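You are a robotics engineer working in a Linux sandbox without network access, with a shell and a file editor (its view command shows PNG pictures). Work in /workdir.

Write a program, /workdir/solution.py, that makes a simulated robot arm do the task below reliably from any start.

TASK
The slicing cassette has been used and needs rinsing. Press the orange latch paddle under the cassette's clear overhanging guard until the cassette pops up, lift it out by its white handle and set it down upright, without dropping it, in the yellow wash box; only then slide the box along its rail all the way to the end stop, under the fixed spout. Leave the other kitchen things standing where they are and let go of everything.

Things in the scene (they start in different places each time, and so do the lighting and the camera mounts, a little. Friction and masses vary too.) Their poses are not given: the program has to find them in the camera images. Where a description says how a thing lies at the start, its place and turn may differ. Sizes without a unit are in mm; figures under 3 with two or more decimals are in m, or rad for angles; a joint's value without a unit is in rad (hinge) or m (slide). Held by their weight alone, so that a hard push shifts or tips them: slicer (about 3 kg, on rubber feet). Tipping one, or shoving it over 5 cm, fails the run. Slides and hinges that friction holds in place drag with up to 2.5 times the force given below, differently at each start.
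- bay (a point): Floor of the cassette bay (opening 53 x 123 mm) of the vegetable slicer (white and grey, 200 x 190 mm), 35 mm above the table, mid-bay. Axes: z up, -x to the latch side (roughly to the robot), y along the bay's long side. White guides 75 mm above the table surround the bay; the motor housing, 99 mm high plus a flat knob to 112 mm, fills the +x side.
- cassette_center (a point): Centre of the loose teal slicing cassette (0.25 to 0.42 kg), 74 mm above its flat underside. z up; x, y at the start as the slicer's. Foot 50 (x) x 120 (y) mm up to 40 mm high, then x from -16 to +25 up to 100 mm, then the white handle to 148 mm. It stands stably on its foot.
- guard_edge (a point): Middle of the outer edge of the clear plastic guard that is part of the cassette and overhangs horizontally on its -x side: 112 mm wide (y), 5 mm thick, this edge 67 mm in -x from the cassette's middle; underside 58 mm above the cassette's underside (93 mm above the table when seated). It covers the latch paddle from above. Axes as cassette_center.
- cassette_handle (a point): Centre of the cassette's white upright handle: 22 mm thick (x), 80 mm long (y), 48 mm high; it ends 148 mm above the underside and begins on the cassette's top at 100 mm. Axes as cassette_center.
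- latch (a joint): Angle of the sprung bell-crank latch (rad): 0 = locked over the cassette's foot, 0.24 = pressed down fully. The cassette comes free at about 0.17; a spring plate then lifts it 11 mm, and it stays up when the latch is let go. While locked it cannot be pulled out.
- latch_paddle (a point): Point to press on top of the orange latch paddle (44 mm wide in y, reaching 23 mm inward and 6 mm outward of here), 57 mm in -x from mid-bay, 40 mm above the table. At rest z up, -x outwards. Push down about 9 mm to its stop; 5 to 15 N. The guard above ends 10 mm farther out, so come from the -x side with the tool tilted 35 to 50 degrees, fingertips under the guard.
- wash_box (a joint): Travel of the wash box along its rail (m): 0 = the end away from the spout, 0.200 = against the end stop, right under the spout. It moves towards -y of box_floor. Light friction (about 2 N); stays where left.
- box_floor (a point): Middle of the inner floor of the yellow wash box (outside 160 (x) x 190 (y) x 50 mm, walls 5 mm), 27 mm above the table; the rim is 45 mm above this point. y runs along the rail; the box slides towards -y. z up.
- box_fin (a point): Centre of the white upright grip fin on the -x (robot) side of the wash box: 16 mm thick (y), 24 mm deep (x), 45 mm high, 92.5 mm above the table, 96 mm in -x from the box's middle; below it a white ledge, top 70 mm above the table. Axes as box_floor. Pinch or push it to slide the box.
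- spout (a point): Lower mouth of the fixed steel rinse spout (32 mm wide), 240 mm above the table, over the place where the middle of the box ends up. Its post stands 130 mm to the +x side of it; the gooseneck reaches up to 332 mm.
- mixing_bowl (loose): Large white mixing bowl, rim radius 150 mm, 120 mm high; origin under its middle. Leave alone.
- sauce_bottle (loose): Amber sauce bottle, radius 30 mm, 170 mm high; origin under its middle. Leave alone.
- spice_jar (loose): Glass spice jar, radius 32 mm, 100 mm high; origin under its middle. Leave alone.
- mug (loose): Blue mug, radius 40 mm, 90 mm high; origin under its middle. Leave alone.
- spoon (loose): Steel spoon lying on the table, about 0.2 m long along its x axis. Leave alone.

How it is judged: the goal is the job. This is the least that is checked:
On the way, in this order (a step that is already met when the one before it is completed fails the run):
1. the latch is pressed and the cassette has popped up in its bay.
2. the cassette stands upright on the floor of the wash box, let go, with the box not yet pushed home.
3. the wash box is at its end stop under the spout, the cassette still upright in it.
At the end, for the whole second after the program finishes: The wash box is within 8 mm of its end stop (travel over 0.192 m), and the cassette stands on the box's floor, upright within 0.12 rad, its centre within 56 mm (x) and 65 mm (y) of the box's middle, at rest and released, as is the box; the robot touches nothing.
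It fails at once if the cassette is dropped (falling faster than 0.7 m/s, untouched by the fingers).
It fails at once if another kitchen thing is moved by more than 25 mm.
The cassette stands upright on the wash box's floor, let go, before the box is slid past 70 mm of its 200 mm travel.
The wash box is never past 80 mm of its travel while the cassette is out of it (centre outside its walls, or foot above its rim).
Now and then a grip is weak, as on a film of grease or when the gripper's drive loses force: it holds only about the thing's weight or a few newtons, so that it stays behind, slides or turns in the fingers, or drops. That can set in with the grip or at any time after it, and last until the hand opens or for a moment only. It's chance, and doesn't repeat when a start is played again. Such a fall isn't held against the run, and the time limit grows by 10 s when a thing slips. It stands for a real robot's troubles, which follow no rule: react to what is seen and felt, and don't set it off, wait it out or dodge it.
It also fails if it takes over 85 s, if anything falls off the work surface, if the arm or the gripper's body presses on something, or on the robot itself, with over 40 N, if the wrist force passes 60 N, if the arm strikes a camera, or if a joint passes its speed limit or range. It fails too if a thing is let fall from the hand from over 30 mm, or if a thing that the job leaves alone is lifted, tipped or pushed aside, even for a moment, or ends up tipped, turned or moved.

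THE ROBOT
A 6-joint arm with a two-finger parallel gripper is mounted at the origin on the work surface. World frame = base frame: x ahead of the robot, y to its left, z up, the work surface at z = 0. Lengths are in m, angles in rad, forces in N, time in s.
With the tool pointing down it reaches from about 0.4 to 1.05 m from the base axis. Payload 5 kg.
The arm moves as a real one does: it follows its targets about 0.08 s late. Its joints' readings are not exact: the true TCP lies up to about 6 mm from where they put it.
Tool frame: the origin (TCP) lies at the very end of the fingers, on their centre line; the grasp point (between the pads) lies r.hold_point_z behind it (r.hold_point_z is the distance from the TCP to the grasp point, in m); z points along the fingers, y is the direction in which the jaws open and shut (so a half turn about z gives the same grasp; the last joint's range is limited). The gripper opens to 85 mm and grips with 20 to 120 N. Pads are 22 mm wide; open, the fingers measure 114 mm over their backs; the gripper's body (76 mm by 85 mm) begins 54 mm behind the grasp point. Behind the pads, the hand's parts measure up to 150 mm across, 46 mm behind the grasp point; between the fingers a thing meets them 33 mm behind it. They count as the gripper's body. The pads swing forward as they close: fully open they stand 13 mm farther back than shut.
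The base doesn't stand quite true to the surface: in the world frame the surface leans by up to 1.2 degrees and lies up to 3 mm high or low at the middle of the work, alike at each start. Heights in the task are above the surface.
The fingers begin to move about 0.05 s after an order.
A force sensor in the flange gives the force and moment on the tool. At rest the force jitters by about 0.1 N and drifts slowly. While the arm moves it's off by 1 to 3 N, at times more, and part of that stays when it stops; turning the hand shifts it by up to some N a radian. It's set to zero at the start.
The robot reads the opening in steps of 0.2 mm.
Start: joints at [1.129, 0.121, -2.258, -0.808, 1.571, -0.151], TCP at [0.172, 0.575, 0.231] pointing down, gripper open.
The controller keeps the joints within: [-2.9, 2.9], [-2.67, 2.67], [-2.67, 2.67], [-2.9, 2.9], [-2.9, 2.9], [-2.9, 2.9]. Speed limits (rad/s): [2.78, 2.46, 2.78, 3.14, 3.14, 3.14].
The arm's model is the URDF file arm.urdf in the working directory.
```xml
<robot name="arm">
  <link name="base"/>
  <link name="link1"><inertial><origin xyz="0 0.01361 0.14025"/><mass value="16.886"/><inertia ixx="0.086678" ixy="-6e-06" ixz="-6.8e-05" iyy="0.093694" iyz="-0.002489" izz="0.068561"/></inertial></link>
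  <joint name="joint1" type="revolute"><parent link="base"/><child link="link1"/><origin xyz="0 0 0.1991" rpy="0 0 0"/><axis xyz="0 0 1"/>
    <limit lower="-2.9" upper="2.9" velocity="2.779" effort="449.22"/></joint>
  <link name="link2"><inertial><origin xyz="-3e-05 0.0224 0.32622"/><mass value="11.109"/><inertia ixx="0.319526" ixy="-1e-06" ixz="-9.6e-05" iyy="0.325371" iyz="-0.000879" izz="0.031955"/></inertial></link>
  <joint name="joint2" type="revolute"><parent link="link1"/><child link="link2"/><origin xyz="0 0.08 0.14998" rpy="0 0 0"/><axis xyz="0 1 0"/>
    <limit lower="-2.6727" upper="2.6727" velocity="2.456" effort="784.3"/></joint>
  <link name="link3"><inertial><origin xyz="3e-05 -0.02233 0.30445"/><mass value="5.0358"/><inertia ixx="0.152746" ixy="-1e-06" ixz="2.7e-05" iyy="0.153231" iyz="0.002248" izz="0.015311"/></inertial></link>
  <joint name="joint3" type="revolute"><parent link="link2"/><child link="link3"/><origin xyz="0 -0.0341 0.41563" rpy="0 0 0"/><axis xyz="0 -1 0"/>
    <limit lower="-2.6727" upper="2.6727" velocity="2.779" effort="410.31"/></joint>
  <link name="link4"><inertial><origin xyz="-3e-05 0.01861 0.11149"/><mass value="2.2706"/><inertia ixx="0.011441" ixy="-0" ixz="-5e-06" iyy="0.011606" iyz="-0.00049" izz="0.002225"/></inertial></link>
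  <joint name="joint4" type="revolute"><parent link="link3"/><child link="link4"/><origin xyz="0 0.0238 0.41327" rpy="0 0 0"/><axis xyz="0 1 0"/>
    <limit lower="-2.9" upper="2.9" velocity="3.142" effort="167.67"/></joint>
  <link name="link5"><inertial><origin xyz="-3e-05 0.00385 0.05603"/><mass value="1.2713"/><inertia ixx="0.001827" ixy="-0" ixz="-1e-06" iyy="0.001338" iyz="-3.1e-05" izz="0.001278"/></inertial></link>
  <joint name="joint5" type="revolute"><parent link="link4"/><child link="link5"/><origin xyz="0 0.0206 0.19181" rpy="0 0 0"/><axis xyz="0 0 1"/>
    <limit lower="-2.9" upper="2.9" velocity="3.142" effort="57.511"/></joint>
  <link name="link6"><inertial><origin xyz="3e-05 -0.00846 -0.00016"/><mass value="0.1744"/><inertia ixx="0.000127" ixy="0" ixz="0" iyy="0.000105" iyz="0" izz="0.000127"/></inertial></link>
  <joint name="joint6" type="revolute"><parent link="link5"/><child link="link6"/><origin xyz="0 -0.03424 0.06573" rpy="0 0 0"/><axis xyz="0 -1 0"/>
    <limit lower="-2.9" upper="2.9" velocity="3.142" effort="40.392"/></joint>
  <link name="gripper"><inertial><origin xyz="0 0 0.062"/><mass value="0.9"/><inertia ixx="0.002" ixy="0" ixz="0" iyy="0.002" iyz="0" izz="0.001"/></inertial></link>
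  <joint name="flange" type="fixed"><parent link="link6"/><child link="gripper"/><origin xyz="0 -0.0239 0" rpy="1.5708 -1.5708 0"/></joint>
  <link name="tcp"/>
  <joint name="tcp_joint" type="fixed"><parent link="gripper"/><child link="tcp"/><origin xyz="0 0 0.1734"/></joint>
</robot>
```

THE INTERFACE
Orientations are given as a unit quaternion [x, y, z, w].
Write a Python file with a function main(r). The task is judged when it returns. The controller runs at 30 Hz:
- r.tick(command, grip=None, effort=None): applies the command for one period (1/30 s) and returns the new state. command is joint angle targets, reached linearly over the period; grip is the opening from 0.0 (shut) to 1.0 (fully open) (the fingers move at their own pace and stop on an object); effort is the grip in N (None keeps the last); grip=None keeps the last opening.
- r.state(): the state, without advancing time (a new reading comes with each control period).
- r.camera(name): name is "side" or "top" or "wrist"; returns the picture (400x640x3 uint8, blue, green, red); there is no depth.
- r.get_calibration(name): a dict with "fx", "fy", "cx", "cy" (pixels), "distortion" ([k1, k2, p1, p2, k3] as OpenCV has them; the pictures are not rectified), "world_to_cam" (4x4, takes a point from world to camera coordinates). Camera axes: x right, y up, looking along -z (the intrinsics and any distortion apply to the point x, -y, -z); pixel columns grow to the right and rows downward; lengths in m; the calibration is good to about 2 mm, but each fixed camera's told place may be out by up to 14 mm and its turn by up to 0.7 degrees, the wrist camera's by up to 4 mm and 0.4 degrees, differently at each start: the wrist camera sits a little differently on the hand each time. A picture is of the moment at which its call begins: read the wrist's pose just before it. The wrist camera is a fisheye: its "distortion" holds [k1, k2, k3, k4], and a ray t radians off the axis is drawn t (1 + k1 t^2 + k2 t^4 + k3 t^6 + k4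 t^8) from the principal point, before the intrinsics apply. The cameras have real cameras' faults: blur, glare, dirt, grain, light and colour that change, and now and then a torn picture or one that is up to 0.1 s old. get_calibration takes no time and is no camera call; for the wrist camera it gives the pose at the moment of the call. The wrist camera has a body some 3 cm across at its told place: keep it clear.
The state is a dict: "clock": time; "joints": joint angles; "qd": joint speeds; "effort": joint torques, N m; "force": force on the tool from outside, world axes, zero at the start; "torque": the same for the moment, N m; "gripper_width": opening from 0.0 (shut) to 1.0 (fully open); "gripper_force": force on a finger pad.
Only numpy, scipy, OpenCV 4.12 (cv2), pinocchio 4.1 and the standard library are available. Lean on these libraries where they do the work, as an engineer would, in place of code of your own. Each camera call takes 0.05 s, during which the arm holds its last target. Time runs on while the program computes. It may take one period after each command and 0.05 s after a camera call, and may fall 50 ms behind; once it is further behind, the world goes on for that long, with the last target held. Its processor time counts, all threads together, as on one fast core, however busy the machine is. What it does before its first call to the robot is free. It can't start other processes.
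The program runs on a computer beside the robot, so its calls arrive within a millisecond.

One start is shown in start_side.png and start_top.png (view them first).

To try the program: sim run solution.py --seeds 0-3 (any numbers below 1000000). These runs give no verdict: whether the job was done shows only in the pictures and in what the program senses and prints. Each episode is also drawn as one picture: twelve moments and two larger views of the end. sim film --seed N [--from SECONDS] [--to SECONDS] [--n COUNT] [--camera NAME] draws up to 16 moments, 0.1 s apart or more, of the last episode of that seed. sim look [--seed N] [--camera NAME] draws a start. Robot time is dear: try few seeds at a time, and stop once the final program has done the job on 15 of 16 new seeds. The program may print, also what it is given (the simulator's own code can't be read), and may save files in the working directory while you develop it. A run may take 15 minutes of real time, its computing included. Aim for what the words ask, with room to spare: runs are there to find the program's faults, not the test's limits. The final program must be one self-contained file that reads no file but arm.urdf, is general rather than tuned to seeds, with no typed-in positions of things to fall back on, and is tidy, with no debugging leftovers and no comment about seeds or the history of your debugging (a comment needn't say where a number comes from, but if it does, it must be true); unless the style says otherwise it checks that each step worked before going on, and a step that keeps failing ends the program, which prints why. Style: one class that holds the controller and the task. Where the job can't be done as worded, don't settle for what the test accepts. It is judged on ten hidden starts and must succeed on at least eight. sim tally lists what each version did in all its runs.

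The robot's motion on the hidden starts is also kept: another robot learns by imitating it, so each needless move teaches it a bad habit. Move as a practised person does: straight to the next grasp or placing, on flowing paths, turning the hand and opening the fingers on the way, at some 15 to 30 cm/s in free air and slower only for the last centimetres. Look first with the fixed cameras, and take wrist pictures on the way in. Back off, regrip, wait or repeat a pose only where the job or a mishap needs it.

```bash
cd /workdir; ls -la; sim --help; sim run --help; nproc; python3 -V
```

View /workdir/start_side.png

View /workdir/start_top.png

```text
total 612
drwxr-xr-x  3 agent agent   4096 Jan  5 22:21 .
drwxr-xr-x 23 root  root    4096 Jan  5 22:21 ..
-rw-r--r--  1 agent agent   3063 Jan  1  1970 arm.urdf
drwxr-xr-x  2 agent agent   4096 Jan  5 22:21 pics
-rw-r--r--  1 agent agent 341691 Jan  1  1970 start_side.png
-rw-r--r--  1 agent agent 264098 Jan  1  1970 start_top.png
usage: sim [-h] {run,look,film,tally} ...

positional arguments:
  {run,look,film,tally}

options:
  -h, --help            show this help message and exit
usage: sim run [-h] [--seeds SEEDS] [--film] program

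positional arguments:
  program

options:
  -h, --help     show this help message and exit
  --seeds SEEDS
  --film
4
Python 3.13.15
```

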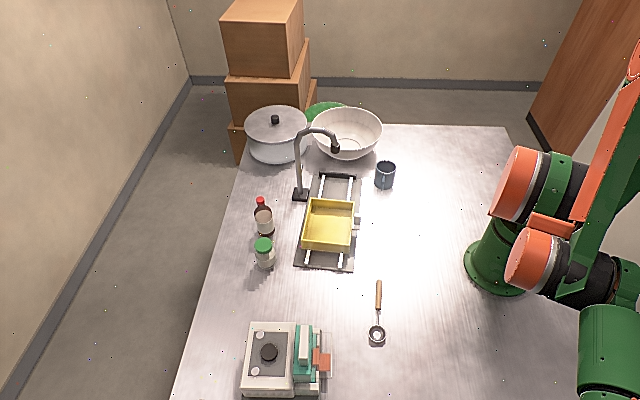

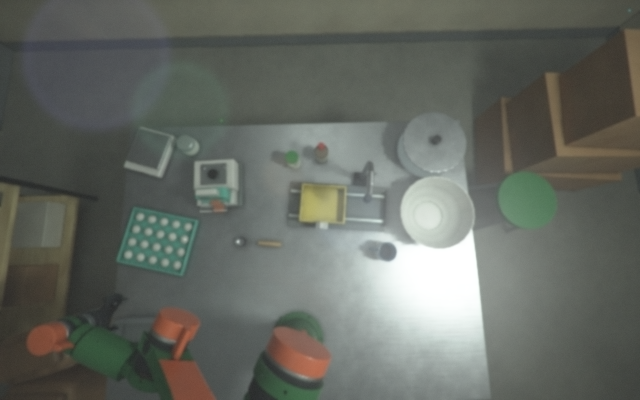

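```bash
cd /workdir; sim look --help; sim film --help; cat arm.urdf | head -5; for s in 1 2 3; do sim look --seed $s; done; ls pics; python3 -c "import cv2,pinocchio,scipy;print(cv2.__version__)"; python3 -c "import matplotlib"
```

```text
usage: sim look [-h] [--seed SEED] [--camera CAMERA]

options:
  -h, --help       show this help message and exit
  --seed SEED
  --camera CAMERA
usage: sim film [-h] [--seed SEED] [--from START] [--to STOP] [--n N]
                [--camera CAMERA]

options:
  -h, --help       show this help message and exit
  --seed SEED
  --from START
  --to STOP
  --n N
  --camera CAMERA
<robot name="arm">
  <link name="base"/>
  <link name="link1"><inertial><origin xyz="0 0.01361 0.14025"/><mass value="16.886"/><inertia ixx="0.086678" ixy="-6e-06" ixz="-6.8e-05" iyy="0.093694" iyz="-0.002489" izz="0.068561"/></inertial></link>
  <joint name="joint1" type="revolute"><parent link="base"/><child link="link1"/><origin xyz="0 0 0.1991" rpy="0 0 0"/><axis xyz="0 0 1"/>
    <limit lower="-2.9" upper="2.9" velocity="2.779" effort="449.22"/></joint>
picture: /workdir/pics/look_1.png
picture: /workdir/pics/look_2.png
picture: /workdir/pics/look_3.png
look_1.png
look_2.png
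look_3.png
4.12.0
Traceback (most recent call last):
  File "<string>", line 1, in <module>
    import matplotlib
ModuleNotFoundError: No module named 'matplotlib'
```

View /workdir/pics/look_1.png

View /workdir/pics/look_2.png

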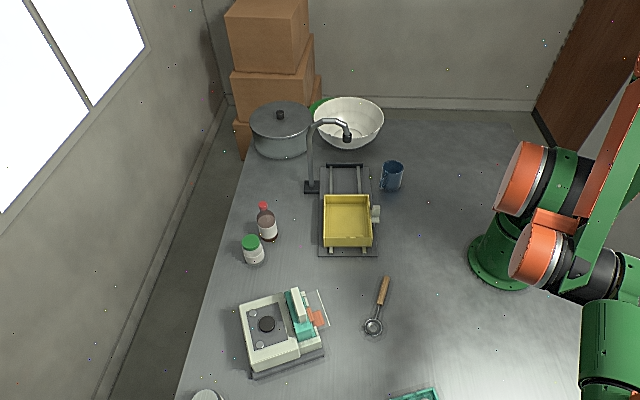

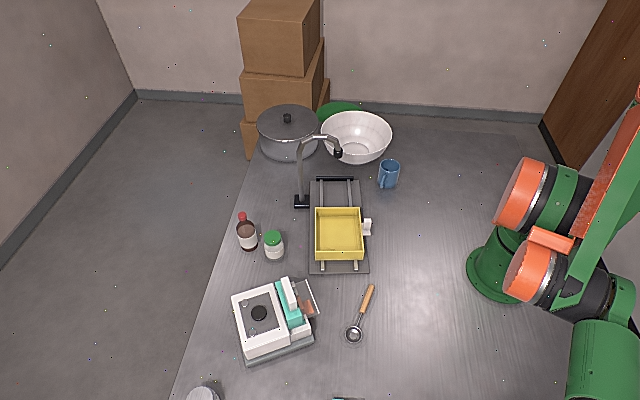

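```bash
cd /workdir; mkdir -p dev data; cat > dev/grab.py <<'E'
import numpy as np, pickle, time, hashlib
def main(r):
    d={}
    for n in ("side","top","wrist"):
        c=r.get_calibration(n); d[n]=(c,[r.camera(n) for _ in range(2)])
    d['state']=r.state()
    key="%.4f"%np.array(d['side'][0]['world_to_cam'])[0,3]
    pickle.dump(d,open(f"data/start_{key}.pkl","wb"))
    print(key, r.hold_point_z, [a for a in dir(r) if a[0]!='_'])
    np.set_printoptions(precision=4,suppress=True)
    for n in ("side","top","wrist"):
        c=d[n][0]; print(n,{k:v for k,v in c.items() if k!='world_to_cam'}); print(np.linalg.inv(c['world_to_cam']))
    print(d['state'])
E
time sim run dev/grab.py --seeds 0-1; ls data pics
```

```text
seed 0: ran (1.6 s)
  peaks (forces smoothed over 0.04 s; joint_speed as a share of its limit): {'wrist_N': 0.03, 'joint_speed': 0.0}
  printed:
    0.5709 0.0187 ['PlanningError', 'camera', 'get_calibration', 'hold_point_z', 'state', 'tick']
    side {'fx': 360.09444444444443, 'fy': 359.6388888888889, 'cx': 323.3777777777778, 'cy': 199.73888888888888, 'distortion': array([-0.0562,  0.0644,  0.0006,  0.0008, -0.0208])}
    [[-0.9955  0.0797 -0.0513  0.5281]
     [-0.0935 -0.7374  0.669   0.6485]
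     [ 0.0155  0.6707  0.7415  0.9961]
     [ 0.      0.      0.      1.    ]]
    top {'fx': 289.15555555555557, 'fy': 289.15555555555557, 'cx': 321.6333333333333, 'cy': 196.1, 'distortion': array([0., 0., 0., 0., 0.])}
    [[-0.0319  0.9787 -0.203   0.3604]
     [-0.9995 -0.0305  0.0101 -0.1126]
     [ 0.0037  0.2032  0.9791  1.274 ]
     [ 0.      0.      0.      1.    ]]
    wrist {'fx': 298.56, 'fy': 298.7, 'cx': 316.316, 'cy': 200.844, 'distortion': array([-0.0221, -0.0004, -0.0007, -0.0003])}
    [[ 0.9575  0.2745  0.088   0.1965]
     [-0.2883  0.9122  0.2911  0.6487]
     [-0.0004 -0.3041  0.9526  0.3742]
     [ 0.      0.      0.      1.    ]]
    {'clock': 0.3, 'joints': array([ 1.1289,  0.121 , -2.2581, -0.8083,  1.5708, -0.1511]), 'qd': array([-0.0016, -0.0004,  0.0022, -0.0003, -0.0015, -0.0026]), 'effort': array([  0.2086, -49.9865,  39.6323, -10.0363,   0.0142,  -0.0012]), 'force': array([-0.3652, -0.2819, -0.0564]), 'torque': array([0.0069, 0.0076, 0.0055]), 'gripper_force': 0.0, 'gripper_width': 0.9994730679156908}
seed 1: ran (1.6 s)
  peaks (forces smoothed over 0.04 s; joint_speed as a share of its limit): {'wrist_N': 0.03, 'joint_speed': 0.0}
  printed:
    0.5789 0.0187 ['PlanningError', 'camera', 'get_calibration', 'hold_point_z', 'state', 'tick']
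    side {'fx': 360.09444444444443, 'fy': 359.6388888888889, 'cx': 323.3777777777778, 'cy': 199.73888888888888, 'distortion': array([-0.0562,  0.0644,  0.0006,  0.0008, -0.0208])}
    [[-0.9984  0.0298 -0.0481  0.5278]
     [-0.0543 -0.7423  0.6678  0.6621]
     [-0.0158  0.6694  0.7428  1.0114]
     [ 0.      0.      0.      1.    ]]
    top {'fx': 289.15555555555557, 'fy': 289.15555555555557, 'cx': 321.6333333333333, 'cy': 196.1, 'distortion': array([0., 0., 0., 0., 0.])}
    [[-0.0405  0.9765 -0.2116  0.3329]
     [-0.9991 -0.0413  0.0006 -0.0989]
     [-0.0082  0.2115  0.9773  1.2885]
     [ 0.      0.      0.      1.    ]]
    wrist {'fx': 298.56, 'fy': 298.7, 'cx': 316.316, 'cy': 200.844, 'distortion': array([-0.0221, -0.0004, -0.0007, -0.0003])}
    [[ 0.9575  0.2745  0.088   0.1965]
     [-0.2883  0.9122  0.2911  0.6487]
     [-0.0004 -0.3041  0.9526  0.3742]
     [ 0.      0.      0.      1.    ]]
    {'clock': 0.3, 'joints': array([ 1.1289,  0.1209, -2.2581, -0.8083,  1.5708, -0.1511]), 'qd': array([-0.0011,  0.001 ,  0.0001, -0.0017, -0.0004,  0.0012]), 'effort': array([  0.2064, -49.9818,  39.6384, -10.056 ,   0.003 ,  -0.0039]), 'force': array([-0.2513,  0.0379, -0.0412]), 'torque': array([-0.0338,  0.0046, -0.0107]), 'gripper_force': 0.0, 'gripper_width': 0.9994730679156908}
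2 run
data:
start_0.5709.pkl
start_0.5789.pkl

pics:
look_1.png
look_2.png
look_3.png

real	0m3.445s
user	0m0.020s
sys	0m0.009s
```

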